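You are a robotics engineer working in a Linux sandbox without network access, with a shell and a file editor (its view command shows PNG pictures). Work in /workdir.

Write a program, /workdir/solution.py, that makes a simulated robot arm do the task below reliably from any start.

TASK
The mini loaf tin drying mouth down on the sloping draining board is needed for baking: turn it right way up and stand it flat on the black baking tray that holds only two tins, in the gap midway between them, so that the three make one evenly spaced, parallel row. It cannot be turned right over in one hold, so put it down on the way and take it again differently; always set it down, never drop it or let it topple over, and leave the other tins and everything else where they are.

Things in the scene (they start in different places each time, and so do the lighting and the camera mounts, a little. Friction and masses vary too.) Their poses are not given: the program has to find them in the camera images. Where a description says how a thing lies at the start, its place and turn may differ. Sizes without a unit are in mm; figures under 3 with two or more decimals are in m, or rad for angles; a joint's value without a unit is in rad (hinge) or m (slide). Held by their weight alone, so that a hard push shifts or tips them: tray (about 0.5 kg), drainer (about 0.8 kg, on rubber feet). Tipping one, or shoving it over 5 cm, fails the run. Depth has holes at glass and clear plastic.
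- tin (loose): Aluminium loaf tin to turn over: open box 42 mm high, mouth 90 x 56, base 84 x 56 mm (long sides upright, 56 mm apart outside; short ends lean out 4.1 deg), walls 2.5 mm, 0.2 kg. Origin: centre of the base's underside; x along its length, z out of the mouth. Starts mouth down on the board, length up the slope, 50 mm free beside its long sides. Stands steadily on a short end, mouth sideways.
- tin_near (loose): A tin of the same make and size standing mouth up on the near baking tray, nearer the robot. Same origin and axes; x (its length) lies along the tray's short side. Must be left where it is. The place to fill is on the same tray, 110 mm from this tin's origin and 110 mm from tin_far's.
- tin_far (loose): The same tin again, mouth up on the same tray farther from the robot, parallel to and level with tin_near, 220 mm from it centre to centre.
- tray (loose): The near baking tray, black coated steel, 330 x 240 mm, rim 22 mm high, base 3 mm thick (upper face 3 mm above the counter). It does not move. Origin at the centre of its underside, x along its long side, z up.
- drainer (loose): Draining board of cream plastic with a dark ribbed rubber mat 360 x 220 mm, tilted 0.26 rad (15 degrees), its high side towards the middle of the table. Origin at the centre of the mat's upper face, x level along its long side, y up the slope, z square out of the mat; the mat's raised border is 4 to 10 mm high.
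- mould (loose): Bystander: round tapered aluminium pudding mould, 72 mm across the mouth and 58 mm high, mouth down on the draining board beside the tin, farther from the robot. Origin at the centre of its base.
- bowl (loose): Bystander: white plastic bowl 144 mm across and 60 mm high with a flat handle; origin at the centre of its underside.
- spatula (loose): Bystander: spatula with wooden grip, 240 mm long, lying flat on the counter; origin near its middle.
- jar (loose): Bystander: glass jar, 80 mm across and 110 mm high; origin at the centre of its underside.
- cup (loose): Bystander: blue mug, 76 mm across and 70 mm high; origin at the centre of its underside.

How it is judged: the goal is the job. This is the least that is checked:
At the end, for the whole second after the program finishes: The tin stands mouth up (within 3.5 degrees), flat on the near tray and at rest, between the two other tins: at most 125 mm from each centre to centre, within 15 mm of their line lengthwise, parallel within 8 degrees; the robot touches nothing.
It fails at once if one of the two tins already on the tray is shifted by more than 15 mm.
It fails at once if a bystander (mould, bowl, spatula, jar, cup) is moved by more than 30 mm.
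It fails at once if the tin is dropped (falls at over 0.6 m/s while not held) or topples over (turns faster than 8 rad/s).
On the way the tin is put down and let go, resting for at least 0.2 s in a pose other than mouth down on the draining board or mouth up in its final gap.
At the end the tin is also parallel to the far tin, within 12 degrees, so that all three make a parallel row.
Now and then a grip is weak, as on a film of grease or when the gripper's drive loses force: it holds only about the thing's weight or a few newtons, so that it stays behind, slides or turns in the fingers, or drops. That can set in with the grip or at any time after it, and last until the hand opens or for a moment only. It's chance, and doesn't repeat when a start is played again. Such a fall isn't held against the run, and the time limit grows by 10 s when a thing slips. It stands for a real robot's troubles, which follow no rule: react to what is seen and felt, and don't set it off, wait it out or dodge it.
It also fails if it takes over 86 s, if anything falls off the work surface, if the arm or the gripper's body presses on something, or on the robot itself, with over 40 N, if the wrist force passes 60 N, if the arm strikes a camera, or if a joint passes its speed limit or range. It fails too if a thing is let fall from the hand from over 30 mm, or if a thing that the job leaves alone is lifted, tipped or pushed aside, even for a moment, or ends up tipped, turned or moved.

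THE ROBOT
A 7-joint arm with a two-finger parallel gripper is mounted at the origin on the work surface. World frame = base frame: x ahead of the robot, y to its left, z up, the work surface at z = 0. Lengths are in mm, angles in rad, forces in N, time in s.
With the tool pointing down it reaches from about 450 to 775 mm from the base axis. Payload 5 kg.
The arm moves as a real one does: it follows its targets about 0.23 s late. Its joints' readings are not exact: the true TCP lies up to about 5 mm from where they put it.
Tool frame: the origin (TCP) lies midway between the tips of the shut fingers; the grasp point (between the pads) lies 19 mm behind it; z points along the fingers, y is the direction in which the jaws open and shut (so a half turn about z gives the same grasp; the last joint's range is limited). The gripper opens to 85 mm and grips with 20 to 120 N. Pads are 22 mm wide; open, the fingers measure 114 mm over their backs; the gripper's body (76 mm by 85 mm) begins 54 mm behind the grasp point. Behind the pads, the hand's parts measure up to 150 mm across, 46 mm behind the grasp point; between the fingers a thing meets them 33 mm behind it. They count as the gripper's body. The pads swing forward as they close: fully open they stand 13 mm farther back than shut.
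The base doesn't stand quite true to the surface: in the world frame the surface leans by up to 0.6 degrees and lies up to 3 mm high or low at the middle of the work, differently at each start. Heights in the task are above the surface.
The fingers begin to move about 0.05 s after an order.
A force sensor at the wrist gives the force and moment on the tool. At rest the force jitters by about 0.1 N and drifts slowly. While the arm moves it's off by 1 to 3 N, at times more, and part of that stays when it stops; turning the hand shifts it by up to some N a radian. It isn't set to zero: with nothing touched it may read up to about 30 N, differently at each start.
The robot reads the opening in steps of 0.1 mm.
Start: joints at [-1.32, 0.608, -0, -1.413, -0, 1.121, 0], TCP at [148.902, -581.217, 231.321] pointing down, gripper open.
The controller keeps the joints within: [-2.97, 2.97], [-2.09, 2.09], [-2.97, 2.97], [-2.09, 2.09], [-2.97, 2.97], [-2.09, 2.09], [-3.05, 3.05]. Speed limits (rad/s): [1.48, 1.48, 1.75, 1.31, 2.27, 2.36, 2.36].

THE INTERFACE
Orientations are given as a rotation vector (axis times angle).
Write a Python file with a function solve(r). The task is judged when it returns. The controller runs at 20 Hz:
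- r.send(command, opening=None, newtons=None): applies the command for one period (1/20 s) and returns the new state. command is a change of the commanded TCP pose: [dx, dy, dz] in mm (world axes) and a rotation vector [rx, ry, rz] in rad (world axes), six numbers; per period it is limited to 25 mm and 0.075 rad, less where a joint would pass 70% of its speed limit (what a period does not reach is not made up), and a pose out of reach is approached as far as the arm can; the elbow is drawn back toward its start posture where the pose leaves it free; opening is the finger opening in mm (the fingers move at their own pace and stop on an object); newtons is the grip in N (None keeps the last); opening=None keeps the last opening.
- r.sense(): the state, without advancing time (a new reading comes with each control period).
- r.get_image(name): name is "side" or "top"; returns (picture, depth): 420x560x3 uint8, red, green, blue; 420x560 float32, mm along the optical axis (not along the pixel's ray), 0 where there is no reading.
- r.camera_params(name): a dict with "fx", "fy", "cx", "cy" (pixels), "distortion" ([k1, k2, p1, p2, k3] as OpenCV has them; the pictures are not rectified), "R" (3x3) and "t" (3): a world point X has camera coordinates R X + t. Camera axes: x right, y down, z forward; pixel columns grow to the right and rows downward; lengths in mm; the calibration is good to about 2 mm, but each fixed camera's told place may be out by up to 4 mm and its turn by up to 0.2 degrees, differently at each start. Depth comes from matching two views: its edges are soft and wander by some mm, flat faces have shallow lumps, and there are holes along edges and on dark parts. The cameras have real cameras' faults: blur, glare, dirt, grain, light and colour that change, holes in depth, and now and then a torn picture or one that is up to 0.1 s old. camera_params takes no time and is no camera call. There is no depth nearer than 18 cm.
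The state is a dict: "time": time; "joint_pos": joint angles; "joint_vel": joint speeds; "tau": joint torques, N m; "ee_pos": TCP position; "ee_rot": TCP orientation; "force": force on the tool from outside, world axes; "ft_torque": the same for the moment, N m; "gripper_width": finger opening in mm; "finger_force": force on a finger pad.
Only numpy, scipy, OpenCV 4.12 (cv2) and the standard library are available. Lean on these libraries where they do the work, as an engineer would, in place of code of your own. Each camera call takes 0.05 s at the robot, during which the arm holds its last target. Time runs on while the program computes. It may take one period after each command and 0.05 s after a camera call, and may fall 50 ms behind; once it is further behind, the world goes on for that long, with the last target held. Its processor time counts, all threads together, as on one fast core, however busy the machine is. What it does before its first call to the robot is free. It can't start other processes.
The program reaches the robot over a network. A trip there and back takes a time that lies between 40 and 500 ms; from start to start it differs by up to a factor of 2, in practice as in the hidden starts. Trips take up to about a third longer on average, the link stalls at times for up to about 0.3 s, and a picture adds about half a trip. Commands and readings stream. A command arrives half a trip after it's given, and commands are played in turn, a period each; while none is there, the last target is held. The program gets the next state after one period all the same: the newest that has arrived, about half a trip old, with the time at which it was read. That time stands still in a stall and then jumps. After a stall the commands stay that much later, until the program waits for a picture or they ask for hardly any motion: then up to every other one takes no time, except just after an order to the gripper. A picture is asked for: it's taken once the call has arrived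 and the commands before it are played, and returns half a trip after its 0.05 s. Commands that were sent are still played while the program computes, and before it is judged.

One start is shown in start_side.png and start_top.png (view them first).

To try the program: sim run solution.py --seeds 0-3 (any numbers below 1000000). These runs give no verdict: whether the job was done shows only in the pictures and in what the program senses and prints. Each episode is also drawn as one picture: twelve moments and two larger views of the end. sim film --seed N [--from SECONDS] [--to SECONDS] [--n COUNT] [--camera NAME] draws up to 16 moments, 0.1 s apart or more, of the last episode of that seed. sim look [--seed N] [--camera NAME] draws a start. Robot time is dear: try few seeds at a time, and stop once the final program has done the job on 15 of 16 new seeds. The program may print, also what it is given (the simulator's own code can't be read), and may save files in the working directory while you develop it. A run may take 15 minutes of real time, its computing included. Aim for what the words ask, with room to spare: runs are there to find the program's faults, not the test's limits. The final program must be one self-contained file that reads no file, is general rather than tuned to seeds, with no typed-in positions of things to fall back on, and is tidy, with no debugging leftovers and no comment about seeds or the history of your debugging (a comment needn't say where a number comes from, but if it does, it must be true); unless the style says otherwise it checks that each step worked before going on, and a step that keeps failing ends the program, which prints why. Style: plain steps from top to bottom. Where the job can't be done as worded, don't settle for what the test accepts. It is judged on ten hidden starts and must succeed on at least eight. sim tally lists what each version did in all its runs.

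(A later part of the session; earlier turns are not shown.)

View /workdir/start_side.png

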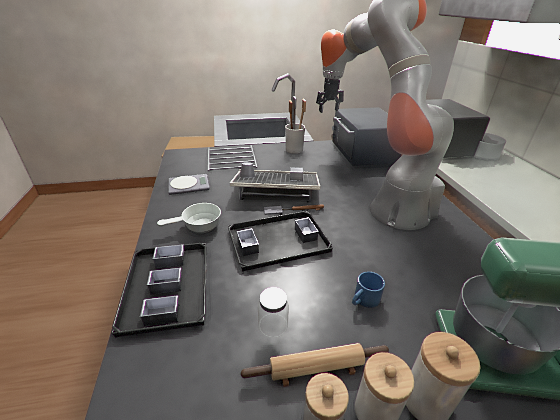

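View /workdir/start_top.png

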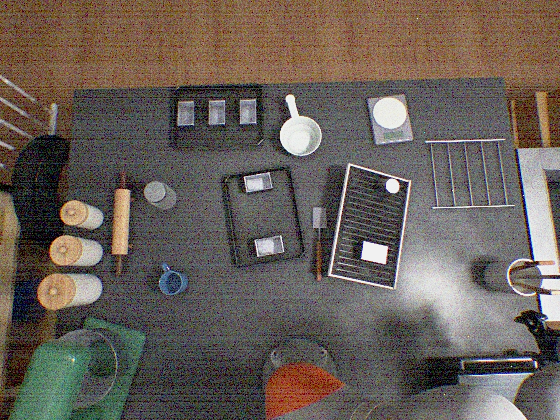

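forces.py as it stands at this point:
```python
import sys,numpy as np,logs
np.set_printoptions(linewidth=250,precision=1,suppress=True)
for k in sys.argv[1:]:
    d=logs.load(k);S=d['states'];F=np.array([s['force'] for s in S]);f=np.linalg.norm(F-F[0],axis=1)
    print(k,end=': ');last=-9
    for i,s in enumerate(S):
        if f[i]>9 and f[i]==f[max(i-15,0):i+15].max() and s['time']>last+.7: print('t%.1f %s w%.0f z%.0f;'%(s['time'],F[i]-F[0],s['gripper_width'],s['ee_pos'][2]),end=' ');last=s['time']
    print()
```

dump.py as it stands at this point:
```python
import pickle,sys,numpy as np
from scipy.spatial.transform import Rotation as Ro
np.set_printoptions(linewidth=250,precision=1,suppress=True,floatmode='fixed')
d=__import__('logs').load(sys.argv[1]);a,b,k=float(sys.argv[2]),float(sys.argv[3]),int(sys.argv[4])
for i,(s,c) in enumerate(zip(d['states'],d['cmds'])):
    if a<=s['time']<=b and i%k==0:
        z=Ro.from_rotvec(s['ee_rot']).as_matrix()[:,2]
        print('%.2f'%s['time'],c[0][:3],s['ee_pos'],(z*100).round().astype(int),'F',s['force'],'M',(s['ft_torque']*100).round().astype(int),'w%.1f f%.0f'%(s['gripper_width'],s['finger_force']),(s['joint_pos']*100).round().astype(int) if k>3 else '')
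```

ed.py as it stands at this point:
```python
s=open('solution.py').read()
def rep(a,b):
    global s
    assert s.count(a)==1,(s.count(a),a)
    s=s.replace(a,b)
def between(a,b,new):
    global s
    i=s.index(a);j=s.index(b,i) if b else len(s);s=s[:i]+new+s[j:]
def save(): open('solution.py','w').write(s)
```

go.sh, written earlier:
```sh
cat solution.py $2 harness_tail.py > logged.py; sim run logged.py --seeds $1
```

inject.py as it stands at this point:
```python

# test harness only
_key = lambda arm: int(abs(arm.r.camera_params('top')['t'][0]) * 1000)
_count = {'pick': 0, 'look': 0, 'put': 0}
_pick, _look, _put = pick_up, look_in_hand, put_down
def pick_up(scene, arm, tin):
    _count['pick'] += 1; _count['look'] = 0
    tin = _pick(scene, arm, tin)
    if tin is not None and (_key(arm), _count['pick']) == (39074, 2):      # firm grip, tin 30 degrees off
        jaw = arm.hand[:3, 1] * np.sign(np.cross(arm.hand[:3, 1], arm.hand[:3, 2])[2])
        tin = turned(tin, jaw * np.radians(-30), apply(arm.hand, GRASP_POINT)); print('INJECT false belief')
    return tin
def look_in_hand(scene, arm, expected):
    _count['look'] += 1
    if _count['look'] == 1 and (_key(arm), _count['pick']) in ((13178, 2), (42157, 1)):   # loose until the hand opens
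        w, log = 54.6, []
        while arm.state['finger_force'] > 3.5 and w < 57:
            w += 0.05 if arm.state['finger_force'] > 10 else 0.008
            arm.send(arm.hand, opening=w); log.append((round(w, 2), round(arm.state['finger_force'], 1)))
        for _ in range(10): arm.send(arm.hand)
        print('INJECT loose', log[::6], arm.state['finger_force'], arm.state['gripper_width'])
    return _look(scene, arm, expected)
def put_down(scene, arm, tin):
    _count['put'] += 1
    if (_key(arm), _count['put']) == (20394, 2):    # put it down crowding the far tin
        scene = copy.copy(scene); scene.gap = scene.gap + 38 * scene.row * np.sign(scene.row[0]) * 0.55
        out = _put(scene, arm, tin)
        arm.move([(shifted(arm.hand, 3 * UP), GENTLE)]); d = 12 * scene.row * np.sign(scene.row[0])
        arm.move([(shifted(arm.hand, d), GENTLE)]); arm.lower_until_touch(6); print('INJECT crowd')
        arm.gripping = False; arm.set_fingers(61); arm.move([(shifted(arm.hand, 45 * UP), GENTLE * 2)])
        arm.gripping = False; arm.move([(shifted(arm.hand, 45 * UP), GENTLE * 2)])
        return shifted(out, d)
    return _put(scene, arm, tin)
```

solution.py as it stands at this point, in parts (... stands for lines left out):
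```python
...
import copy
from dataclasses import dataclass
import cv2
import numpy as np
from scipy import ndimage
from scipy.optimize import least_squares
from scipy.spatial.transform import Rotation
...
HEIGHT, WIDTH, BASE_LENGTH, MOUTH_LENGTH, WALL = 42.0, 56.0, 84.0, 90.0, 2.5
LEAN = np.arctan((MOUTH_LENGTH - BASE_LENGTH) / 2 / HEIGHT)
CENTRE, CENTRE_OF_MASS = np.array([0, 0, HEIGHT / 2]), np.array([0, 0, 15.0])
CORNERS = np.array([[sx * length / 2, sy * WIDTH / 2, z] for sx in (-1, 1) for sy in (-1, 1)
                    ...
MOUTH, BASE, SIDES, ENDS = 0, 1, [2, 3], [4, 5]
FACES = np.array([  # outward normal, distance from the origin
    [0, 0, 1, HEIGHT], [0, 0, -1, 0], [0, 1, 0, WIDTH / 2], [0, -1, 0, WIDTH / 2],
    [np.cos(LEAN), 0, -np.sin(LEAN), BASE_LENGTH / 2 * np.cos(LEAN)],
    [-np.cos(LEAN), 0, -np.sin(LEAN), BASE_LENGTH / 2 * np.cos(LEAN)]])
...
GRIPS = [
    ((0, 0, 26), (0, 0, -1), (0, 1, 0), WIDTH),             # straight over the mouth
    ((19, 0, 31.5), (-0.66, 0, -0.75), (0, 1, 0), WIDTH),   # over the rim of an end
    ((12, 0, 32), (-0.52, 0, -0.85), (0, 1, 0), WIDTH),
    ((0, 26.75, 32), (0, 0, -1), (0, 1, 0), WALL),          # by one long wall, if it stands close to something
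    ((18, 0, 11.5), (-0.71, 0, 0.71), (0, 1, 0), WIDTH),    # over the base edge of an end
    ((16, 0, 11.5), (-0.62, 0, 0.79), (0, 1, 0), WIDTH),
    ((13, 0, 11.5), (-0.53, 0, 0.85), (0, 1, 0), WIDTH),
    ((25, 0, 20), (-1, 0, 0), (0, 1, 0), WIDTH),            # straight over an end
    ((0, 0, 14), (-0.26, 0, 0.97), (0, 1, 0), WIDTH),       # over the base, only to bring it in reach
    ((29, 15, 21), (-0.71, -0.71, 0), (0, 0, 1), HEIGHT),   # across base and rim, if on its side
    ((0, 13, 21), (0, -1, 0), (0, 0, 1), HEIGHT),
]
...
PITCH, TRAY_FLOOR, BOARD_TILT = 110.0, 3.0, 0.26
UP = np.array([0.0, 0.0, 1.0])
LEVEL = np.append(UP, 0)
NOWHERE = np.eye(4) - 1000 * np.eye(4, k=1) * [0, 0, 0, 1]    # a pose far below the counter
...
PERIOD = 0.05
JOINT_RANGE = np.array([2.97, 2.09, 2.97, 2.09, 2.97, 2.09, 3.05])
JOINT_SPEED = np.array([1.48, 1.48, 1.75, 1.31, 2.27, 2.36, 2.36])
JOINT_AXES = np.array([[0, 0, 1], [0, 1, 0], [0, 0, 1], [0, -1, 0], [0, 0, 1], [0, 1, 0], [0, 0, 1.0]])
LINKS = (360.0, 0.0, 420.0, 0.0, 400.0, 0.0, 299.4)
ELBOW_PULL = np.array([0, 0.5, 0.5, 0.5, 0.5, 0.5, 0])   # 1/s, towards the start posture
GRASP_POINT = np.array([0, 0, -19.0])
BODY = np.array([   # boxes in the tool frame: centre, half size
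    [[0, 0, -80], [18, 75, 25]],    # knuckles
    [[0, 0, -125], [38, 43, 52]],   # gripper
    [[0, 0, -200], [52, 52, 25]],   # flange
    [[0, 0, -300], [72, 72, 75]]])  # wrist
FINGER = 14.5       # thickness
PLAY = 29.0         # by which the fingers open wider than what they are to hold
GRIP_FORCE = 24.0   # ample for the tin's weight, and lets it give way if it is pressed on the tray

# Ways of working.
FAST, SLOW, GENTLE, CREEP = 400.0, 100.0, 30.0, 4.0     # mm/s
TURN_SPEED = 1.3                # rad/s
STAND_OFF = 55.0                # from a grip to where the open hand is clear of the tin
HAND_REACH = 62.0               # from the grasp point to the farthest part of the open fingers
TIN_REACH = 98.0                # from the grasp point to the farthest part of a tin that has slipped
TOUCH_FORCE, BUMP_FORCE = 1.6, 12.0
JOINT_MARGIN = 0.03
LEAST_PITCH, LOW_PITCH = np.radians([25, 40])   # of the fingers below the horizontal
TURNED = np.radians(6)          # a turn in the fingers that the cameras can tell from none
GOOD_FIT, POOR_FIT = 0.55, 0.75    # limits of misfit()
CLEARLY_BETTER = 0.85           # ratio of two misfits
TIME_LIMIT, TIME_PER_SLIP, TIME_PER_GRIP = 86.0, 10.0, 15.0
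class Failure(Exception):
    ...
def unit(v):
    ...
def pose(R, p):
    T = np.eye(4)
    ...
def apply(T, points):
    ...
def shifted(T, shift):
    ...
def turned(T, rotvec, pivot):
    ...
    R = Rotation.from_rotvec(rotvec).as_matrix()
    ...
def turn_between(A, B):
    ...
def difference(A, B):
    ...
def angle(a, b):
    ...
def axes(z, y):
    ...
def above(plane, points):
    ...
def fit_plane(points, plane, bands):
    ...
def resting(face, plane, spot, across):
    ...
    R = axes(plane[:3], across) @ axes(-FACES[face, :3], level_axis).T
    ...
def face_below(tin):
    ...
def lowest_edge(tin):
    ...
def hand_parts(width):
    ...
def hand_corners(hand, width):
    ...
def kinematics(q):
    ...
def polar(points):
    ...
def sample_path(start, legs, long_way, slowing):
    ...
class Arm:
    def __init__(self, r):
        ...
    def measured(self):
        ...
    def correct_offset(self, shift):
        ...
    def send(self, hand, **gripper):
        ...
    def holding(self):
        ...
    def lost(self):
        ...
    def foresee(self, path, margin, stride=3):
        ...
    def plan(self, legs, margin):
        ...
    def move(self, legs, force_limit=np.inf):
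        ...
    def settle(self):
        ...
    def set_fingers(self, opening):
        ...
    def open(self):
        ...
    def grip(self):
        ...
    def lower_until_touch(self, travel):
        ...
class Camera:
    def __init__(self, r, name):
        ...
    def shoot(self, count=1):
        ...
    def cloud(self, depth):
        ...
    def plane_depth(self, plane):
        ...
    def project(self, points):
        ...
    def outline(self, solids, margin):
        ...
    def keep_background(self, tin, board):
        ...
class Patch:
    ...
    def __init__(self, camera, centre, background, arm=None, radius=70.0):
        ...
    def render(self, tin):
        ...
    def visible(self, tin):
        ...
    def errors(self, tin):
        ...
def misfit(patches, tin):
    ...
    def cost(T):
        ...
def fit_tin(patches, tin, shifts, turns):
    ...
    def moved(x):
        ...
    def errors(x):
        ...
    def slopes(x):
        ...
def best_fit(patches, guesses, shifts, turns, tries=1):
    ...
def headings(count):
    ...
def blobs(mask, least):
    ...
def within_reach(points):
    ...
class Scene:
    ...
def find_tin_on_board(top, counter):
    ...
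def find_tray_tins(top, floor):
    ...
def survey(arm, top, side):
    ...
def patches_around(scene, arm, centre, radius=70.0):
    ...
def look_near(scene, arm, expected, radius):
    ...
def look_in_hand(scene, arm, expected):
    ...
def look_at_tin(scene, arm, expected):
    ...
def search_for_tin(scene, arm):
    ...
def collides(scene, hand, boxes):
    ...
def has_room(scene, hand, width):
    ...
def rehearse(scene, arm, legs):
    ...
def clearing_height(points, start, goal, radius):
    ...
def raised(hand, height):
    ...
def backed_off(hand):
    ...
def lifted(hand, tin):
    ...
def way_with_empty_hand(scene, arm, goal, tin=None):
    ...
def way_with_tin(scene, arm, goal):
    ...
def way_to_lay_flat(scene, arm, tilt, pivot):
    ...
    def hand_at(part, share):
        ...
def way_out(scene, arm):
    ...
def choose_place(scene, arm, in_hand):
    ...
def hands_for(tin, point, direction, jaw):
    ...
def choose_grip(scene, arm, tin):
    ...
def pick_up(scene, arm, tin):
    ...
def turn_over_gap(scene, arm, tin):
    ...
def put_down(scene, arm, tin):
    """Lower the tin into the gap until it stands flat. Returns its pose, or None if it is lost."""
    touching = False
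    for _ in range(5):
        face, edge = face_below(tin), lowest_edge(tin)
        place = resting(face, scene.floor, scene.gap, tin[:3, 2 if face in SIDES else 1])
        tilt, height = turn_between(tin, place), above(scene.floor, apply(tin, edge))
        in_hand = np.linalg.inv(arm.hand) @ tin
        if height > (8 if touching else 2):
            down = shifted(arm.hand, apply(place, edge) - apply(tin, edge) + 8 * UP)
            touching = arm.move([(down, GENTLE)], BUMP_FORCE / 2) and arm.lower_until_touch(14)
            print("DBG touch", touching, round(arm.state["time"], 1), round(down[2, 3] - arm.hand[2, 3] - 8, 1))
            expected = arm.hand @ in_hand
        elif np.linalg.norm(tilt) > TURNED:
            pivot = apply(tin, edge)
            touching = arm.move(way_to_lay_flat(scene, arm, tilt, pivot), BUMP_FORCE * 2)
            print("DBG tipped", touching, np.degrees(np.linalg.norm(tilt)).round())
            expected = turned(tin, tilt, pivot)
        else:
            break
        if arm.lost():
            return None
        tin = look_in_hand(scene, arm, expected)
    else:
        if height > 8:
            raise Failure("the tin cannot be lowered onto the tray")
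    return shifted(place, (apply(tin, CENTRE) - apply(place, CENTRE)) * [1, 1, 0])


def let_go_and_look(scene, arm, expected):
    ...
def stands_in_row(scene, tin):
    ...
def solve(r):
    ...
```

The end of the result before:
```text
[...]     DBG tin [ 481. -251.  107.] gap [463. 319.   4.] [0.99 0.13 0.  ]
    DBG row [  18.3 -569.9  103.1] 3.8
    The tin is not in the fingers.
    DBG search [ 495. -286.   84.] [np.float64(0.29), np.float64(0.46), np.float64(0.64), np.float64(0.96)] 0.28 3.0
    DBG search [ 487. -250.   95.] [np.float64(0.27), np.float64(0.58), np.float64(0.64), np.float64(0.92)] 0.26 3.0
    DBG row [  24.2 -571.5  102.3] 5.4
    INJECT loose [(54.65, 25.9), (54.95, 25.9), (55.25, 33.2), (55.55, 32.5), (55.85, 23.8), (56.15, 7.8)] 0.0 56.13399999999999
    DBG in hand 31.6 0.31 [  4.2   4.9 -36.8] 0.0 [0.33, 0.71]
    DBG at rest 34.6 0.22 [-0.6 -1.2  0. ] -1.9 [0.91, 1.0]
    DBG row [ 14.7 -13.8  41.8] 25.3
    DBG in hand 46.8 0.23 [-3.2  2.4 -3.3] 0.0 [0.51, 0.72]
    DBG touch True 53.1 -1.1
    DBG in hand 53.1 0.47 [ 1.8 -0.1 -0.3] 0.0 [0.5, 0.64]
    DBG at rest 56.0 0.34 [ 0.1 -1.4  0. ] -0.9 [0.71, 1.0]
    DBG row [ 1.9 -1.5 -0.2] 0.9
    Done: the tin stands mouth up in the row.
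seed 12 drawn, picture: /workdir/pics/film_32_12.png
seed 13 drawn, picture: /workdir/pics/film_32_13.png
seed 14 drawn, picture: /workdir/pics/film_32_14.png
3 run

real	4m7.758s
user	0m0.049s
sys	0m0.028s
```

```bash
cd /workdir; python forces.py 20394 39074 13178; python dump.py 20394 7.8 10.4 2 | cut -c1-120; echo; python dump.py 39074 29.5 33 2 | cut -c1-120; echo; python dump.py 39074 39 43.5 2 | cut -c1-120;echo; python dump.py 13178 7 9.8 2 | cut -c1-120
```

```text
20394: t8.8 [-3.4  2.3 10.3] w56 z85; t65.7 [-3.  -4.3 27.8] w55 z22; t88.5 [-2.4 -0.9 10.2] w2 z16; 
39074: t7.5 [-0.5 -8.  11.3] w56 z71; 
13178: t7.9 [-3.7  2.2  9.5] w56 z84; t23.8 [-3.6  2.   9.6] w56 z84; 
7.83 [0.0 0.0 0.0] [ 499.9 -207.5   91.3] [ 11 -50 -86] F [ 2.5  8.1 -1.7] M [17 28 20] w85.0 f0 
7.92 [0.0 0.0 0.0] [ 500.1 -208.8   89.0] [ 11 -50 -86] F [ 2.4  7.6 -1.4] M [18 27 18] w85.0 f0 
7.99 [0.0 0.0 0.0] [ 500.3 -209.6   87.7] [ 11 -50 -86] F [ 2.2  7.7 -1.9] M [17 28 19] w85.0 f0 
8.11 [0.0 0.0 0.0] [ 500.4 -210.4   86.3] [ 11 -50 -86] F [ 2.0  7.7 -1.8] M [17 29 21] w85.0 f0 
8.22 [0.0 0.0 0.0] [ 500.5 -210.8   85.7] [ 11 -50 -86] F [ 2.3  8.1 -2.1] M [17 29 21] w85.0 f0 
8.32 [0.0 0.0 0.0] [ 500.6 -210.9   85.4] [ 11 -50 -86] F [ 2.3  7.7 -2.0] M [18 29 20] w85.0 f0 
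8.42 [0.0 0.0 0.0] [ 500.6 -211.0   85.3] [ 11 -50 -86] F [ 2.3  7.7 -1.8] M [16 27 21] w85.0 f0 
8.51 [0.0 0.0 0.0] [ 500.6 -211.0   85.3] [ 11 -50 -86] F [ 2.4  7.9 -2.0] M [17 29 20] w85.0 f0 
8.62 [0.0 0.0 0.0] [ 500.6 -211.0   85.3] [ 11 -50 -86] F [ 2.3  7.9 -1.9] M [15 30 20] w76.2 f0 
8.72 [0.0 0.0 0.0] [ 500.6 -211.0   85.2] [ 11 -50 -86] F [-0.8 10.9  4.0] M [-40 147 -51] w62.2 f4 
8.82 [0.0 0.0 0.0] [ 500.5 -211.1   85.4] [ 11 -50 -86] F [0.1 9.2 5.3] M [-42  77  -8] w55.9 f26 
8.92 [0.0 0.0 0.0] [ 500.5 -211.1   85.4] [ 11 -50 -86] F [0.0 8.9 5.3] M [-44  75  -6] w55.9 f26 
9.00 [0.0 0.0 0.8] [ 500.6 -211.1   85.3] [ 11 -50 -86] F [ 1.6  7.7 -0.4] M [-8 44 14] w55.6 f30 
9.12 [0.0 0.0 3.0] [ 500.6 -211.1   85.3] [ 11 -50 -86] F [ 2.2  7.1 -0.8] M [-7 37 18] w55.8 f26 
9.22 [0.0 0.0 4.6] [ 500.6 -211.1   85.3] [ 11 -50 -86] F [ 2.3  7.0 -0.8] M [-9 35 18] w55.8 f21 
9.29 [0.0 0.0 4.8] [ 500.6 -211.1   85.3] [ 11 -50 -86] F [ 2.4  7.1 -0.8] M [-9 34 21] w55.8 f21 
9.40 [0.0 0.0 4.8] [ 500.5 -211.1   85.4] [ 11 -50 -86] F [ 2.1  6.9 -3.4] M [14 36 20] w55.8 f21 
9.53 [0.0 0.0 4.6] [ 500.5 -211.0   87.1] [ 11 -50 -86] F [ 2.6  7.2 -4.2] M [29 33 20] w55.8 f20 
9.61 [0.0 0.0 3.0] [ 500.5 -211.0   90.4] [ 11 -50 -86] F [ 3.1  7.8 -3.6] M [26 32 25] w55.8 f17 
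9.72 [0.0 0.0 0.8] [ 500.6 -210.9   97.5] [ 11 -50 -86] F [ 3.7  7.2 -3.6] M [26 20 29] w55.8 f14 
9.82 [0.0 0.0 0.0] [ 500.7 -211.0  106.4] [ 11 -50 -86] F [ 3.1  7.9 -3.9] M [26 22 27] w55.2 f21 
9.92 [0.0 0.0 0.0] [ 500.7 -211.0  114.6] [ 11 -50 -86] F [-1.5  5.3 -2.0] M [ 2 48  6] w51.3 f1 
10.03 [0.0 0.0 0.0] [ 500.8 -211.0  123.9] [ 11 -50 -86] F [ 2.4  7.4 -0.9] M [17 28 20] w34.5 f0 
10.11 [0.0 0.0 0.0] [ 500.8 -211.0  129.6] [ 11 -50 -86] F [ 2.2  7.6 -2.2] M [13 29 21] w21.2 f0 
10.19 [0.0 0.0 0.0] [ 500.7 -211.1  133.4] [ 11 -50 -86] F [ 2.5  7.4 -1.3] M [16 29 19] w7.9 f0 
10.31 [0.0 0.0 0.0] [ 500.7 -211.0  136.1] [ 11 -50 -86] F [ 2.9  7.5 -2.1] M [15 28 20] w0.0 f0 

29.58 [ 0.9 -1.7 -2.0] [469.0 308.1  91.4] [ 34 -61 -71] F [-0.9 14.0  4.7] M [32 34 14] w85.0 f0 
29.68 [ 0.7 -1.2 -1.5] [470.4 305.7  88.5] [ 34 -61 -71] F [-0.5 13.8  3.7] M [31 33 15] w85.0 f0 
29.78 [ 0.5 -0.9 -1.1] [472.2 302.6  84.9] [ 34 -61 -71] F [-0.9 15.4  4.7] M [29 31 15] w85.0 f0 
29.88 [ 0.5 -0.9 -1.0] [474.1 299.3  80.9] [ 34 -61 -71] F [ 0.0 15.3  4.2] M [30 33 16] w85.0 f0 
29.98 [ 0.5 -0.9 -1.0] [476.1 295.7  76.8] [ 34 -61 -71] F [-0.8 15.0  4.5] M [31 31 13] w85.0 f0 
30.06 [ 0.5 -0.9 -1.0] [477.6 293.1  73.7] [ 34 -61 -71] F [-1.4 14.0  3.3] M [32 32 13] w85.0 f0 
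30.18 [ 0.3 -0.6 -0.6] [479.8 289.0  69.0] [ 34 -61 -71] F [-0.7 14.4  3.9] M [29 33 14] w85.0 f0 
30.27 [ 0.1 -0.1 -0.2] [481.0 286.8  66.4] [ 34 -61 -71] F [-0.1 14.3  3.3] M [31 33 14] w85.0 f0 
30.38 [0.0 0.0 0.0] [482.4 284.3  63.5] [ 34 -61 -71] F [-0.1 14.1  3.4] M [30 31 14] w85.0 f0 
30.48 [0.0 0.0 0.0] [483.5 282.4  61.2] [ 34 -61 -71] F [-0.3 14.1  3.4] M [30 32 14] w85.0 f0 
30.58 [0.0 0.0 0.0] [484.6 280.4  58.9] [ 34 -61 -71] F [ 0.3 14.3  3.2] M [30 33 14] w85.0 f0 
30.68 [0.0 0.0 0.0] [485.5 278.8  57.0] [ 34 -61 -71] F [-0.6 14.0  3.7] M [31 31 16] w85.0 f0 
30.78 [0.0 0.0 0.0] [486.1 277.7  55.7] [ 34 -61 -71] F [-0.6 13.5  3.6] M [30 32 15] w85.0 f0 
30.88 [0.0 0.0 0.0] [486.4 277.1  55.0] [ 34 -61 -71] F [-0.5 14.4  3.4] M [31 34 16] w85.0 f0 
30.97 [0.0 0.0 0.0] [486.6 276.9  54.8] [ 34 -61 -71] F [-0.4 14.3  3.6] M [31 33 15] w85.0 f0 
31.07 [0.0 0.0 0.0] [486.6 276.7  54.6] [ 34 -61 -71] F [-0.1 14.0  3.8] M [31 34 13] w85.0 f0 
31.15 [0.0 0.0 0.0] [486.7 276.7  54.5] [ 34 -61 -71] F [-0.3 14.2  3.8] M [30 33 14] w85.0 f0 
31.28 [0.0 0.0 0.0] [486.7 276.6  54.5] [ 34 -61 -71] F [-0.2 14.2  3.8] M [33 34 15] w84.5 f0 
31.38 [0.0 0.0 0.0] [486.7 276.6  54.5] [ 34 -61 -71] F [-0.3 14.3  3.6] M [31 32 15] w72.8 f0 
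31.48 [0.0 0.0 0.0] [486.7 276.6  54.5] [ 34 -61 -71] F [ 0.5 15.0  4.3] M [35 17 30] w58.5 f1 
31.57 [0.0 0.0 0.0] [486.8 276.6  54.6] [ 34 -61 -71] F [-0.7 14.4  6.8] M [-10  21  11] w55.5 f31 
31.68 [0.0 0.0 0.0] [486.8 276.6  54.6] [ 34 -61 -71] F [-1.0 14.4  5.5] M [ 6 37  8] w55.5 f31 
31.78 [0.0 0.0 0.8] [486.7 276.6  54.5] [ 34 -61 -71] F [-0.2 14.1  4.3] M [18 31 17] w55.8 f11 
31.88 [0.0 0.0 3.0] [486.7 276.6  54.5] [ 34 -61 -71] F [-0.1 14.2  4.5] M [16 31 18] w55.9 f10 
31.98 [0.0 0.0 4.6] [486.7 276.6  54.5] [ 34 -61 -71] F [-0.0 14.2  4.7] M [16 32 18] w55.9 f10 
32.08 [0.0 0.0 4.7] [486.7 276.6  54.5] [ 34 -61 -71] F [-0.0 14.0  4.0] M [21 32 18] w55.9 f10 
32.17 [0.0 0.0 4.7] [486.7 276.6  54.7] [ 34 -61 -71] F [ 0.1 14.3  2.3] M [40 37 17] w55.9 f10 
32.27 [0.0 0.0 4.7] [486.7 276.6  56.8] [ 34 -61 -71] F [ 0.1 14.4  2.8] M [43 39 19] w55.9 f9 
32.34 [0.0 0.0 4.6] [486.7 276.6  59.6] [ 34 -61 -71] F [ 0.9 14.6  1.3] M [41 39 18] w55.9 f9 
32.48 [0.0 0.0 3.0] [486.7 276.6  69.2] [ 34 -61 -71] F [ 0.3 14.3  1.5] M [37 42 14] w55.9 f8 
32.58 [0.0 0.0 0.8] [486.8 276.7  77.6] [ 34 -61 -71] F [ 0.5 14.3  4.4] M [39 36 17] w55.9 f7 
32.68 [0.0 0.0 0.0] [486.8 276.7  86.6] [ 34 -61 -71] F [-0.2 14.9  3.4] M [41 35 17] w55.6 f9 
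32.77 [0.0 0.0 0.0] [486.8 276.7  95.1] [ 34 -61 -71] F [ 0.7 14.6  3.5] M [52  2 48] w52.5 f4 
32.85 [0.0 0.0 0.0] [486.8 276.7 101.6] [ 34 -61 -71] F [ 0.1 14.4  4.0] M [28 31 15] w40.9 f0 
32.96 [0.0 0.0 0.0] [486.8 276.7 108.8] [ 34 -61 -71] F [-0.7 14.2  4.8] M [30 32 15] w23.7 f0 

39.01 [ 1.0 -1.5 -1.8] [464.2 307.1  93.9] [ 37 -59 -71] F [-0.0 14.4  3.7] M [28 36 15] w85.0 f0 
39.11 [ 1.1 -1.8 -2.1] [464.2 307.1  93.8] [ 37 -59 -71] F [-0.2 14.3  3.8] M [29 34 16] w85.0 f0 
39.21 [ 1.1 -1.8 -2.1] [464.2 307.1  93.7] [ 37 -59 -71] F [-0.7 14.2  3.9] M [29 36 15] w85.0 f0 
39.29 [ 1.1 -1.8 -2.1] [464.5 306.8  93.4] [ 37 -59 -71] F [-0.3 14.4  3.9] M [29 36 14] w85.0 f0 
39.37 [ 1.1 -1.8 -2.1] [464.9 306.1  92.4] [ 37 -59 -71] F [-0.6 15.4  3.3] M [30 37 16] w85.0 f0 
39.37 [ 1.0 -1.6 -2.0] [464.9 306.1  92.4] [ 37 -59 -71] F [-0.6 15.4  3.3] M [30 37 16] w85.0 f0 
39.60 [ 0.7 -1.2 -1.5] [468.6 300.4  85.6] [ 37 -59 -71] F [-0.5 14.5  3.0] M [27 35 15] w85.0 f0 
39.71 [ 0.6 -0.9 -1.1] [470.4 297.5  82.1] [ 37 -59 -71] F [-0.7 14.0  3.3] M [29 35 15] w85.0 f0 
39.81 [ 0.5 -0.9 -1.0] [471.6 295.6  79.8] [ 37 -59 -71] F [-1.1 15.2  4.0] M [27 35 16] w85.0 f0 
39.90 [ 0.5 -0.9 -1.0] [473.0 293.4  77.0] [ 37 -59 -71] F [ 0.2 15.0  3.7] M [27 34 17] w85.0 f0 
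40.01 [ 0.5 -0.8 -1.0] [475.0 290.2  73.2] [ 37 -59 -71] F [-0.4 14.4  3.3] M [29 34 16] w85.0 f0 
40.09 [ 0.3 -0.5 -0.6] [476.5 287.7  70.2] [ 37 -59 -71] F [ 0.0 14.5  3.3] M [29 36 16] w85.0 f0 
40.21 [ 0.1 -0.1 -0.2] [478.4 284.6  66.5] [ 37 -59 -71] F [-0.7 15.0  4.0] M [30 34 16] w85.0 f0 
40.29 [0.0 0.0 0.0] [479.5 282.7  64.3] [ 37 -59 -71] F [-0.4 14.2  4.5] M [29 35 16] w85.0 f0 
40.41 [0.0 0.0 0.0] [480.9 280.5  61.6] [ 37 -59 -71] F [-0.6 14.6  3.9] M [30 36 15] w85.0 f0 
40.52 [0.0 0.0 0.0] [482.2 278.5  59.2] [ 37 -59 -71] F [-1.0 13.9  2.9] M [29 35 15] w85.0 f0 
40.59 [0.0 0.0 0.0] [482.9 277.3  57.7] [ 37 -59 -71] F [-0.5 14.1  4.0] M [29 35 15] w85.0 f0 
40.71 [0.0 0.0 0.0] [483.8 275.8  56.0] [ 37 -59 -71] F [ 0.1 14.1  3.7] M [29 36 17] w85.0 f0 
40.81 [0.0 0.0 0.0] [484.2 275.1  55.2] [ 37 -59 -71] F [-0.2 14.1  3.2] M [29 35 15] w85.0 f0 
40.90 [0.0 0.0 0.0] [484.4 274.8  54.8] [ 37 -59 -71] F [-0.1 14.3  3.7] M [27 36 14] w85.0 f0 
41.00 [0.0 0.0 0.0] [484.5 274.7  54.6] [ 37 -59 -71] F [-0.2 14.6  3.6] M [29 35 15] w85.0 f0 
41.09 [0.0 0.0 0.0] [484.5 274.6  54.5] [ 37 -59 -71] F [-0.2 14.7  3.6] M [28 36 16] w85.0 f0 
41.18 [0.0 0.0 0.0] [484.6 274.6  54.5] [ 37 -59 -71] F [-0.1 14.6  3.4] M [28 37 16] w83.6 f0 
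41.24 [0.0 0.0 0.0] [484.6 274.6  54.5] [ 37 -59 -71] F [-0.6 14.6  3.6] M [29 35 16] w76.2 f0 
41.40 [0.0 0.0 0.0] [484.6 274.5  54.5] [ 37 -59 -71] F [-1.5 14.6  8.5] M [-35  20   5] w55.5 f32 
41.50 [0.0 0.0 0.0] [484.6 274.5  54.6] [ 37 -59 -71] F [-0.7 14.7  6.6] M [-8 25 12] w55.5 f31 
41.61 [0.0 0.0 0.2] [484.6 274.5  54.5] [ 37 -59 -71] F [-0.6 14.7  6.1] M [-6 30 14] w55.5 f31 
41.71 [0.0 0.0 1.8] [484.6 274.5  54.5] [ 37 -59 -71] F [-0.2 14.3  4.1] M [14 37 16] w55.9 f6 
41.81 [0.0 0.0 4.0] [484.6 274.5  54.5] [ 37 -59 -71] F [-0.2 14.3  4.2] M [14 37 15] w55.9 f6 
41.88 [0.0 0.0 4.7] [484.6 274.5  54.5] [ 37 -59 -71] F [-0.2 14.6  4.3] M [14 38 16] w55.9 f6 
41.98 [0.0 0.0 4.7] [484.6 274.5  54.6] [ 37 -59 -71] F [-0.2 14.4  3.0] M [28 46 14] w55.9 f6 
42.08 [0.0 0.0 4.7] [484.5 274.5  55.7] [ 37 -59 -71] F [ 0.2 14.3  2.7] M [32 44 16] w55.9 f6 
42.18 [0.0 0.0 4.7] [484.5 274.5  58.5] [ 37 -59 -71] F [-0.1 14.3  2.2] M [36 44 17] w55.9 f6 
42.30 [0.0 0.0 4.0] [484.6 274.5  65.0] [ 37 -59 -71] F [ 0.1 14.1  2.8] M [31 46 16] w55.9 f5 
42.38 [0.0 0.0 1.8] [484.6 274.6  71.3] [ 37 -59 -71] F [-0.3 13.6  3.9] M [33 42 16] w55.9 f5 
42.49 [0.0 0.0 0.2] [484.7 274.6  80.7] [ 37 -59 -71] F [ 0.7 14.3  3.3] M [35 39 19] w55.9 f5 
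42.61 [0.0 0.0 0.0] [484.7 274.7  91.3] [ 37 -59 -71] F [ 0.0 13.5  2.5] M [36 36 17] w55.6 f6 
42.71 [0.0 0.0 0.0] [484.7 274.7 100.2] [ 37 -59 -71] F [-0.6 15.3  4.9] M [28 35 15] w44.2 f0 
42.80 [0.0 0.0 0.0] [484.7 274.7 106.9] [ 37 -59 -71] F [-1.2 14.8  4.4] M [26 34 16] w29.7 f0 
42.91 [0.0 0.0 0.0] [484.7 274.6 112.0] [ 37 -59 -71] F [-0.3 14.7  4.0] M [28 34 14] w12.3 f0 
42.98 [0.0 0.0 0.0] [484.6 274.6 113.8] [ 37 -59 -71] F [-0.7 14.4  4.0] M [29 37 17] w1.0 f0 
43.11 [0.0 0.0 0.0] [484.6 274.6 115.3] [ 37 -59 -71] F [-0.6 14.5  3.7] M [30 38 15] w0.0 f0 
43.21 [0.0 0.0 0.0] [484.6 274.5 115.8] [ 37 -59 -71] F [-0.1 14.3  3.6] M [30 36 16] w0.0 f0 
43.31 [0.0 0.0 0.0] [484.6 274.5 116.0] [ 37 -59 -71] F [-0.3 14.2  3.4] M [31 34 15] w0.0 f0 
43.41 [0.0 0.0 0.0] [484.6 274.5 116.1] [ 37 -59 -71] F [-0.3 14.4  3.5] M [30 36 16] w0.0 f0 

7.09 [0.0 0.0 0.0] [ 480.2 -239.2   87.7] [  9 -50 -86] F [ 3.3  2.7 -2.0] M [52 13 -1] w85.0 f0 
7.19 [0.0 0.0 0.0] [ 480.4 -240.2   86.1] [  9 -50 -86] F [ 4.1  2.3 -1.8] M [51 13  1] w85.0 f0 
7.29 [0.0 0.0 0.0] [ 480.5 -240.7   85.1] [  9 -50 -86] F [ 4.0  2.7 -1.5] M [51 16  0] w85.0 f0 
7.39 [0.0 0.0 0.0] [ 480.5 -241.0   84.7] [  9 -50 -86] F [ 4.0  2.9 -1.8] M [51 14  2] w85.0 f0 
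7.50 [0.0 0.0 0.0] [ 480.5 -241.1   84.4] [  9 -50 -86] F [ 3.8  2.7 -1.4] M [51 14  1] w85.0 f0 
7.58 [0.0 0.0 0.0] [ 480.5 -241.2   84.4] [  9 -50 -86] F [ 3.9  2.9 -1.7] M [51 14  1] w85.0 f0 
7.66 [0.0 0.0 0.0] [ 480.5 -241.2   84.3] [  9 -50 -86] F [ 3.9  3.0 -2.2] M [52 14  2] w83.6 f0 
7.80 [0.0 0.0 0.0] [ 480.4 -241.3   84.3] [  8 -50 -86] F [ 2.5  1.9 -0.6] M [ 27  38 -15] w64.6 f1 
7.89 [0.0 0.0 0.0] [ 480.3 -241.4   84.4] [  8 -50 -86] F [0.2 5.3 8.1] M [-19  89 -50] w56.1 f24 
7.99 [0.0 0.0 0.0] [ 480.3 -241.4   84.5] [  8 -50 -86] F [0.7 4.7 7.5] M [-23  84 -46] w56.1 f24 
8.07 [0.0 0.0 0.2] [ 480.4 -241.3   84.4] [  8 -50 -86] F [5.0 1.5 0.3] M [  9  27 -18] w55.5 f33 
8.18 [0.0 0.0 1.8] [ 480.5 -241.3   84.3] [  8 -50 -86] F [ 3.5  1.9 -1.2] M [30 23 -6] w55.9 f12 
8.30 [0.0 0.0 4.0] [ 480.5 -241.3   84.3] [  8 -50 -86] F [ 3.4  2.1 -0.7] M [29 25 -8] w55.9 f11 
8.39 [0.0 0.0 4.8] [ 480.5 -241.3   84.3] [  8 -50 -86] F [ 3.3  2.1 -2.1] M [42 23 -7] w55.9 f11 
8.49 [0.0 0.0 4.8] [ 480.4 -241.2   84.8] [  8 -50 -86] F [ 3.4  2.9 -2.5] M [58 28 -9] w55.9 f10 
8.59 [0.0 0.0 4.8] [ 480.4 -241.3   86.9] [  8 -50 -86] F [ 3.6  2.4 -3.5] M [59 22 -4] w55.9 f10 
8.69 [0.0 0.0 4.0] [ 480.5 -241.2   91.9] [  8 -50 -86] F [ 4.0  3.2 -2.5] M [57 21 -4] w55.9 f8 
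8.79 [0.0 0.0 1.8] [ 480.6 -241.2   99.1] [  8 -50 -86] F [ 4.3  2.8 -2.2] M [59 14  2] w55.8 f10 
8.89 [0.0 0.0 0.2] [ 480.7 -241.2  107.6] [  9 -50 -86] F [ 4.4  2.7 -2.3] M [60  9  4] w54.9 f11 
8.97 [0.0 0.0 0.0] [ 480.7 -241.2  115.0] [  9 -50 -86] F [ 4.8  3.0 -1.4] M [50 14 -1] w44.2 f0 
9.09 [0.0 0.0 0.0] [ 480.7 -241.2  124.5] [  9 -50 -86] F [ 4.0  3.7 -2.2] M [50 13 -1] w25.8 f0 
9.19 [0.0 0.0 0.0] [ 480.7 -241.3  130.4] [  9 -50 -86] F [ 4.0  3.0 -1.1] M [51 15  0] w9.7 f0 
9.29 [0.0 0.0 0.0] [ 480.7 -241.2  133.8] [  9 -50 -86] F [ 3.5  3.4 -0.8] M [52 14  0] w0.0 f0 
9.39 [0.0 0.0 0.0] [ 480.6 -241.2  135.5] [  9 -50 -86] F [ 3.3  2.8 -1.9] M [51 14  1] w0.0 f0 
9.49 [0.0 0.0 0.0] [ 480.6 -241.2  136.2] [  9 -50 -86] F [ 3.7  3.0 -1.3] M [52 12 -1] w0.0 f0 
9.58 [0.0 0.0 0.0] [ 480.6 -241.2  136.5] [  9 -50 -86] F [ 3.4  3.0 -1.4] M [52 14  0] w0.0 f0 
9.70 [0.0 0.0 0.0] [ 480.6 -241.2  136.7] [  9 -50 -86] F [ 3.7  2.9 -1.4] M [52 15  1] w0.0 f0 
9.78 [0.0 0.0 0.0] [ 480.6 -241.2  136.8] [  9 -50 -86] F [ 3.5  3.0 -1.4] M [53 12  1] w0.0 f0
```

```bash
cd /workdir; python dump.py 20394 59.3 66.6 2 | cut -c1-120
```

```text
59.33 [ 0.0  0.0 -0.2] [553.8 279.0  26.8] [  5  66 -75] F [ 1.9  7.9 -4.7] M [-127   19   33] w55.5 f29 
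59.44 [ 0.0  0.0 -0.2] [553.8 279.0  26.4] [  5  66 -75] F [ 2.0  7.9 -4.4] M [-128   19   33] w55.5 f29 
59.53 [ 0.0  0.0 -0.2] [553.8 279.0  26.0] [  5  66 -75] F [ 2.0  7.9 -4.4] M [-127   20   33] w55.5 f29 
59.64 [ 0.0  0.0 -0.2] [553.8 279.0  25.5] [  5  66 -75] F [ 1.9  7.8 -4.4] M [-125   20   32] w55.5 f29 
59.74 [ 0.0  0.0 -0.2] [553.8 279.0  25.2] [  5  66 -75] F [ 2.1  7.8 -4.7] M [-128   18   33] w55.5 f29 
59.82 [ 0.0  0.0 -0.2] [553.8 279.0  24.8] [  5  66 -75] F [ 2.7  8.0 -4.5] M [-129   18   35] w55.5 f29 
59.92 [ 0.0  0.0 -0.2] [553.8 279.0  24.4] [  5  66 -75] F [ 2.3  8.0 -4.5] M [-127   19   33] w55.5 f29 
60.01 [ 0.0  0.0 -0.2] [553.8 279.0  24.1] [  5  66 -75] F [ 2.1  7.9 -4.5] M [-128   20   36] w55.5 f29 
60.13 [ 0.0  0.0 -0.2] [553.8 279.0  23.6] [  5  66 -75] F [ 2.4  8.0 -5.0] M [-127   21   34] w55.5 f29 
60.20 [ 0.0  0.0 -0.2] [553.8 279.1  23.3] [  5  66 -75] F [ 2.3  7.8 -1.8] M [-100   24   35] w55.5 f30 
61.39 [0.0 0.0 0.0] [553.8 279.0  23.4] [  5  66 -75] F [ 2.1  8.0 -4.4] M [-129   20   35] w55.5 f30 
61.49 [0.0 0.0 0.4] [553.8 279.0  23.4] [  5  66 -75] F [ 2.2  7.9 -4.6] M [-127   21   34] w55.5 f30 
61.57 [0.0 0.0 0.7] [553.8 279.0  23.4] [  5  66 -75] F [ 2.3  8.0 -4.6] M [-127   19   33] w55.5 f30 
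61.69 [0.0 0.0 0.4] [553.8 279.0  23.4] [  5  66 -75] F [ 2.1  8.0 -4.4] M [-126   21   33] w55.5 f30 
61.79 [0.0 0.0 0.0] [553.8 279.0  23.4] [  5  66 -75] F [ 2.2  7.9 -4.7] M [-126   21   33] w55.5 f30 
61.89 [0.0 0.0 0.0] [553.8 279.0  23.6] [  5  66 -75] F [ 2.1  8.0 -4.6] M [-129   19   33] w55.5 f30 
61.99 [0.0 0.0 0.0] [553.8 279.0  24.1] [  5  66 -75] F [ 2.2  7.6 -4.6] M [-128   20   32] w55.5 f30 
62.08 [0.0 0.0 0.0] [553.8 279.0  24.8] [  5  66 -75] F [ 2.2  8.1 -4.7] M [-126   20   34] w55.5 f30 
62.18 [0.0 0.0 0.0] [553.8 279.0  25.6] [  5  66 -75] F [ 2.3  8.1 -4.5] M [-127   21   34] w55.5 f30 
62.30 [ 0.0 -0.0  0.0] [553.8 279.0  26.1] [  5  66 -75] F [ 2.1  7.8 -4.5] M [-126   20   34] w55.5 f30 
62.37 [ 0.5 -0.0  0.0] [553.8 279.0  26.2] [  5  66 -75] F [ 2.1  7.9 -4.5] M [-127   20   34] w55.5 f30 
62.48 [ 1.1 -0.1  0.0] [553.8 279.0  26.4] [  5  66 -75] F [ 2.2  8.2 -4.4] M [-127   20   34] w55.5 f30 
62.59 [ 1.3 -0.1  0.0] [553.8 279.0  26.4] [  5  66 -75] F [ 2.1  8.2 -4.4] M [-127   21   34] w55.5 f30 
62.69 [ 1.3 -0.1  0.0] [553.8 279.0  26.4] [  5  66 -75] F [ 2.2  8.1 -4.5] M [-127   20   35] w55.5 f30 
62.69 [ 1.1 -0.1  0.0] [553.8 279.0  26.4] [  5  66 -75] F [ 2.2  8.1 -4.5] M [-127   20   35] w55.5 f30 
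62.90 [ 0.5 -0.0  0.0] [554.9 279.0  26.4] [  5  66 -75] F [ 2.0  8.6 -4.9] M [-129   21   36] w55.5 f30 
63.00 [ 0.0 -0.0  0.0] [556.5 278.9  26.4] [  5  66 -75] F [ 2.3  8.4 -4.6] M [-127   19   34] w55.5 f30 
63.10 [0.0 0.0 0.0] [558.2 278.8  26.5] [  5  66 -75] F [ 2.0  7.8 -4.0] M [-126   18   33] w55.5 f30 
63.18 [0.0 0.0 0.0] [560.0 278.7  26.5] [  5  66 -75] F [ 2.7  7.8 -4.2] M [-126   19   35] w55.5 f30 
63.29 [0.0 0.0 0.0] [562.3 278.5  26.5] [  5  66 -75] F [ 1.7  8.1 -4.1] M [-127   19   32] w55.5 f30 
63.40 [0.0 0.0 0.0] [564.1 278.4  26.5] [  5  66 -75] F [ 2.4  7.9 -4.3] M [-128   20   33] w55.5 f30 
63.47 [0.0 0.0 0.0] [564.7 278.4  26.5] [  5  66 -75] F [ 2.5  8.1 -4.0] M [-125   18   34] w55.5 f30 
63.58 [0.0 0.0 0.0] [565.3 278.4  26.5] [  5  66 -75] F [ 2.1  8.0 -4.1] M [-127   19   33] w55.5 f30 
63.70 [0.0 0.0 0.0] [565.6 278.3  26.5] [  5  66 -75] F [ 1.9  8.1 -4.2] M [-128   19   32] w55.5 f30 
63.75 [0.0 0.0 0.0] [565.7 278.3  26.5] [  5  66 -75] F [ 2.2  7.9 -4.1] M [-128   18   34] w55.5 f30 
63.88 [ 0.0  0.0 -0.2] [565.7 278.3  26.5] [  5  66 -75] F [ 2.4  7.8 -4.0] M [-128   20   34] w55.5 f30 
63.99 [ 0.0  0.0 -0.2] [565.8 278.3  26.5] [  5  66 -75] F [ 2.2  7.9 -4.1] M [-128   19   35] w55.5 f30 
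64.09 [ 0.0  0.0 -0.2] [565.8 278.3  26.5] [  5  66 -75] F [ 2.3  7.9 -4.2] M [-127   19   34] w55.5 f30 
64.20 [ 0.0  0.0 -0.2] [565.8 278.3  26.5] [  5  66 -75] F [ 2.5  7.8 -4.3] M [-128   20   35] w55.5 f30 
64.29 [ 0.0  0.0 -0.2] [565.8 278.3  26.4] [  5  66 -75] F [ 2.4  7.9 -4.3] M [-129   19   34] w55.5 f30 
64.38 [ 0.0  0.0 -0.2] [565.8 278.3  26.2] [  5  66 -75] F [ 2.7  7.8 -4.2] M [-127   19   35] w55.5 f30 
64.47 [ 0.0  0.0 -0.2] [565.8 278.3  25.9] [  5  66 -75] F [ 2.4  7.9 -4.0] M [-127   18   33] w55.5 f30 
64.59 [ 0.0  0.0 -0.2] [565.8 278.3  25.5] [  5  66 -75] F [ 2.3  7.9 -4.4] M [-128   18   35] w55.5 f30 
64.67 [ 0.0  0.0 -0.2] [565.8 278.3  25.2] [  5  66 -75] F [ 2.4  8.0 -3.9] M [-127   21   35] w55.5 f30 
64.80 [ 0.0  0.0 -0.2] [565.8 278.3  24.7] [  5  66 -75] F [ 2.1  8.0 -4.3] M [-128   21   34] w55.5 f30 
64.88 [ 0.0  0.0 -0.2] [565.8 278.3  24.4] [  5  66 -75] F [ 1.8  7.9 -4.4] M [-126   19   34] w55.5 f30 
64.98 [ 0.0  0.0 -0.2] [565.8 278.3  23.9] [  5  66 -75] F [ 1.8  8.0 -4.7] M [-127   18   35] w55.5 f30 
65.08 [ 0.0  0.0 -0.2] [565.8 278.3  23.5] [  5  66 -75] F [ 2.0  8.0 -4.5] M [-127   18   34] w55.5 f30 
65.19 [ 0.0  0.0 -0.2] [565.8 278.3  23.1] [  5  66 -75] F [ 1.9  7.7 -4.4] M [-125   19   33] w55.5 f30 
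65.28 [0.0 0.0 2.3] [565.8 278.4  22.9] [  5  66 -75] F [1.6 7.1 2.4] M [-67  39  41] w55.5 f30 
65.40 [0.0 0.0 0.0] [565.9 278.6  22.7] [  5  66 -75] F [ 0.6  5.6 10.9] M [ 9 65 52] w55.5 f31 
65.47 [0.0 0.0 0.0] [565.9 278.7  22.6] [  5  66 -75] F [ 0.3  5.4 16.2] M [74 76 56] w55.5 f32 
65.59 [0.0 0.0 0.0] [566.0 278.8  22.4] [  5  66 -75] F [-0.1  3.3 24.8] M [152 104  72] w55.5 f33 
65.70 [0.0 0.0 0.0] [566.0 278.7  22.3] [  5  66 -75] F [ 2.8  7.2 -2.1] M [-91  15  34] w59.1 f0 
65.79 [0.0 0.0 0.1] [565.8 278.4  22.3] [  5  66 -75] F [ 2.3  8.3 -1.7] M [-89  17  36] w61.0 f0 
65.88 [0.0 0.0 1.1] [565.8 278.4  22.7] [  5  66 -75] F [ 2.2  7.9 -1.5] M [-87  15  34] w61.0 f0 
65.98 [0.0 0.0 2.5] [565.8 278.4  22.9] [  5  66 -75] F [ 2.1  8.0 -1.4] M [-88  16  35] w61.0 f0 
66.09 [0.0 0.0 3.0] [565.8 278.4  23.1] [  5  66 -75] F [ 2.2  7.9 -1.5] M [-88  16  33] w61.0 f0 
66.19 [0.0 0.0 3.0] [565.8 278.4  23.1] [  5  66 -75] F [ 2.2  8.1 -1.6] M [-89  16  33] w61.0 f0 
66.27 [0.0 0.0 3.0] [565.8 278.4  23.4] [  5  66 -75] F [ 2.3  8.1 -2.0] M [-88  18  36] w61.0 f0 
66.38 [0.0 0.0 3.0] [565.8 278.4  25.0] [  5  66 -75] F [ 2.0  7.5 -2.3] M [-87  15  35] w61.0 f0 
66.47 [0.0 0.0 3.0] [565.8 278.4  27.6] [  5  66 -75] F [ 1.7  7.5 -2.4] M [-86  17  33] w61.0 f0 
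66.60 [0.0 0.0 2.5] [565.8 278.4  33.8] [  5  66 -75] F [ 2.4  8.1 -2.2] M [-88  17  35] w61.0 f0
```

```bash
cd /workdir; cat > edit7.py <<'E'
from ed import *
rep('30.0, 4.0 ','30.0, 3.0 ');rep('GRIP_FORCE = 24.0','GRIP_FORCE = 20.0')
rep('apply(tin, edge) + 8 * UP','apply(tin, edge) + 7 * UP');rep('lower_until_touch(14)','lower_until_touch(12)');rep('arm.hand[2, 3] - 8, 1)','arm.hand[2, 3] - 7, 1)')
save()
E
python edit7.py
cat > inject.py <<'E'

# test harness only
_key = lambda arm: int(abs(arm.r.camera_params('top')['t'][0]) * 1000)
_count = {'pick': 0, 'look': 0}
_pick, _look = pick_up, look_in_hand
def pick_up(scene, arm, tin):
    _count['look'] = 0
    tin = _pick(scene, arm, tin)
    _count['pick'] += tin is not None
    a = {(39074, 2): -30, (20394, 1): 35}.get((_key(arm), _count['pick']))
    if tin is not None and a:      # firm grip, tin turned
        jaw = arm.hand[:3, 1] * np.sign(np.cross(arm.hand[:3, 1], arm.hand[:3, 2])[2])
        tin = turned(tin, jaw * np.radians(a), apply(arm.hand, GRASP_POINT)); print('INJECT false belief')
    return tin
def look_in_hand(scene, arm, expected):
    _count['look'] += 1
    if _count['look'] == 1 and (_key(arm), _count['pick']) == (13178, 2):   # loose until the hand opens
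        w, log = 55.3, []
        while arm.state['finger_force'] > 3.0 and w < 57:
            f = arm.state['finger_force']; w += 0.02 if f > 18 else 0.008 if f > 7 else 0.003
            arm.send(arm.hand, opening=w); log.append((round(w, 2), round(f, 1)))
        for _ in range(14): arm.send(arm.hand)
        print('INJECT loose', log[::10], arm.state['finger_force'], arm.state['gripper_width'])
    return _look(scene, arm, expected)
E
time sh go.sh 12-14 inject.py | grep -v -e peaks.\\[ -e DBG.board -e side.shift
```

```text
seed 12: ran (76.66 s, 1.73 s of it while the program computed)
  peaks (forces smoothed over 0.04 s; joint_speed as a share of its limit): {'wrist_N': 19.73, 'joint_speed': 0.62}
  printed:
    log 20394
    DBG tin [ 504. -221.  108.] gap [539. 291.   4.] [-1.    0.06 -0.01]
    DBG row [ -34.7 -512.   104.3] 16.8
    INJECT false belief
    DBG in hand 15.2 0.33 [ 11.2  -3.9 -13.8] 0.0 [0.57]
    DBG in hand 15.2 0.22 [ 5.8  2.2 -8.2] -34.9 [0.58]
    The tin has turned by 35 degrees in the fingers.
    DBG touch True 21.8 0.2
    DBG in hand 21.8 0.19 [ 0.2 -1.1  1.5] 0.0 [0.54]
    DBG tipped True 35.0
    DBG in hand 27.2 0.22 [-0.4  2.5 -2.1] 0.0 [0.61, 0.61]
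    DBG at rest 30.6 0.18 [ 1.7 -0.4  0. ] -1.2 [0.93, 1.0]
    DBG row [ 1.1  1.  41.5] 30.8
    DBG in hand 41.5 0.27 [-4.1  4.4  4. ] 0.0 [0.49, 0.58]
    DBG touch True 47.6 -1.3
    DBG in hand 47.6 0.35 [-0.1  0.3 -0.7] 0.0 [0.5, 0.48]
    DBG at rest 51.0 0.23 [-0.7  4.8  0. ] -0.5 [1.0, 1.0]
    DBG row [  8.6 -13.4  41.5] 31.4
    DBG in hand 63.8 0.23 [-0.4  0.6 -4.3] 0.0 [0.49, 0.78]
    DBG touch True 71.0 -0.5
    DBG in hand 71.0 0.39 [ 0.2  0.3 -0.3] 0.0 [0.48, 0.71]
    DBG at rest 74.2 0.34 [1.2 0.2 0. ] -0.2 [0.71, 1.0]
    DBG row [ 1.4  0.5 -0.5] 0.2
    Done: the tin stands mouth up in the row.
seed 13: ran (51.57 s, 1.35 s of it while the program computed)
  peaks (forces smoothed over 0.04 s; joint_speed as a share of its limit): {'wrist_N': 12.13, 'joint_speed': 0.6}
  printed:
    log 39074
    DBG tin [ 356. -306.   98.] gap [493. 281.   6.] [ 1.    0.04 -0.  ]
    DBG row [-136.6 -586.3   92.7] 2.1
    DBG in hand 13.7 0.26 [4.8 6.2 2.4] 0.0 [0.53, 0.49]
    DBG touch True 19.8 -2.0
    DBG in hand 19.8 0.37 [-1.5  0.2 -2.3] 0.0 [0.54, 0.41]
    DBG at rest 23.5 0.17 [0.8 0.8 0. ] 0.2 [1.0, 0.99]
    DBG row [  9.8 -17.3  40.7] 27.5
    INJECT false belief
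    DBG in hand 35.5 0.48 [-0.2 -7.5 -8.2] 0.0 [0.64]
    DBG in hand 35.5 0.23 [-1.4 -9.  -9.7] -30.9 [0.61]
    The tin has turned by 31 degrees in the fingers.
    DBG touch True 41.6 -1.2
    DBG in hand 41.6 0.27 [ 0.9 -0.1  1.6] 0.0 [0.58]
    DBG tipped True 31.0
    DBG in hand 46.0 0.4 [ 1.6  0.3 -2.7] 0.0 [0.48, 0.63]
    DBG at rest 49.2 0.28 [0.5 1.1 0. ] -0.9 [0.74, 1.0]
    DBG row [ 2.9  1.3 -1.1] 0.9
    Done: the tin stands mouth up in the row.
seed 14: ran (63.68 s, 1.43 s of it while the program computed)
  peaks (forces smoothed over 0.04 s; joint_speed as a share of its limit): {'wrist_N': 30.81, 'joint_speed': 0.62}
  printed:
    log 13178
    DBG tin [ 481. -252.  107.] gap [463. 318.   4.] [0.99 0.12 0.  ]
    DBG row [  18.2 -569.9  103.2] 2.7
    DBG in hand 13.7 0.26 [ 0.4  6.9 -1. ] 0.0 [0.45, 0.58]
    DBG touch True 18.9 -2.3
    DBG in hand 18.9 0.34 [ 0.8  0.6 -0.1] 0.0 [0.48, 0.48]
    DBG at rest 21.9 0.2 [-2.7  1.5  0. ] -2.3 [1.0, 1.0]
    DBG row [  9.1 -15.4  41.9] 25.2
    INJECT loose [(55.32, 24.1), (55.52, 24.1), (55.72, 24.1), (55.92, 21.8), (56.06, 16.0), (56.14, 12.5), (56.22, 10.4), (56.3, 8.4), (56.37, 6.5), (56.4, 5.4), (56.43, 4.8)] 0.0 56.388
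    DBG in hand 40.5 0.42 [-12.8 -27.2 -67.3] 0.0 [0.13, 0.84]
    DBG at rest 43.6 0.27 [2.1 0.6 0. ] 5.4 [0.46, 1.0]
    DBG row [-10.7 -26.6  -0.1] 5.4
    DBG in hand 52.2 0.24 [6.1 2.9 2.3] 0.0 [0.37]
    DBG touch True 58.5 -2.5
    DBG in hand 58.5 0.43 [ 2.5 -0.7 -1.5] 0.0 [0.3]
    DBG at rest 61.4 0.2 [-1.3 -0.4  0. ] -2.6 [0.7]
    DBG row [ 1.1 -1.1 -0.1] 2.6
    Done: the tin stands mouth up in the row.
seed 12 drawn, picture: /workdir/pics/film_35_12.png
seed 13 drawn, picture: /workdir/pics/film_35_13.png
seed 14 drawn, picture: /workdir/pics/film_35_14.png
3 run

real	3m18.247s
user	0m0.052s
sys	0m0.018s
```

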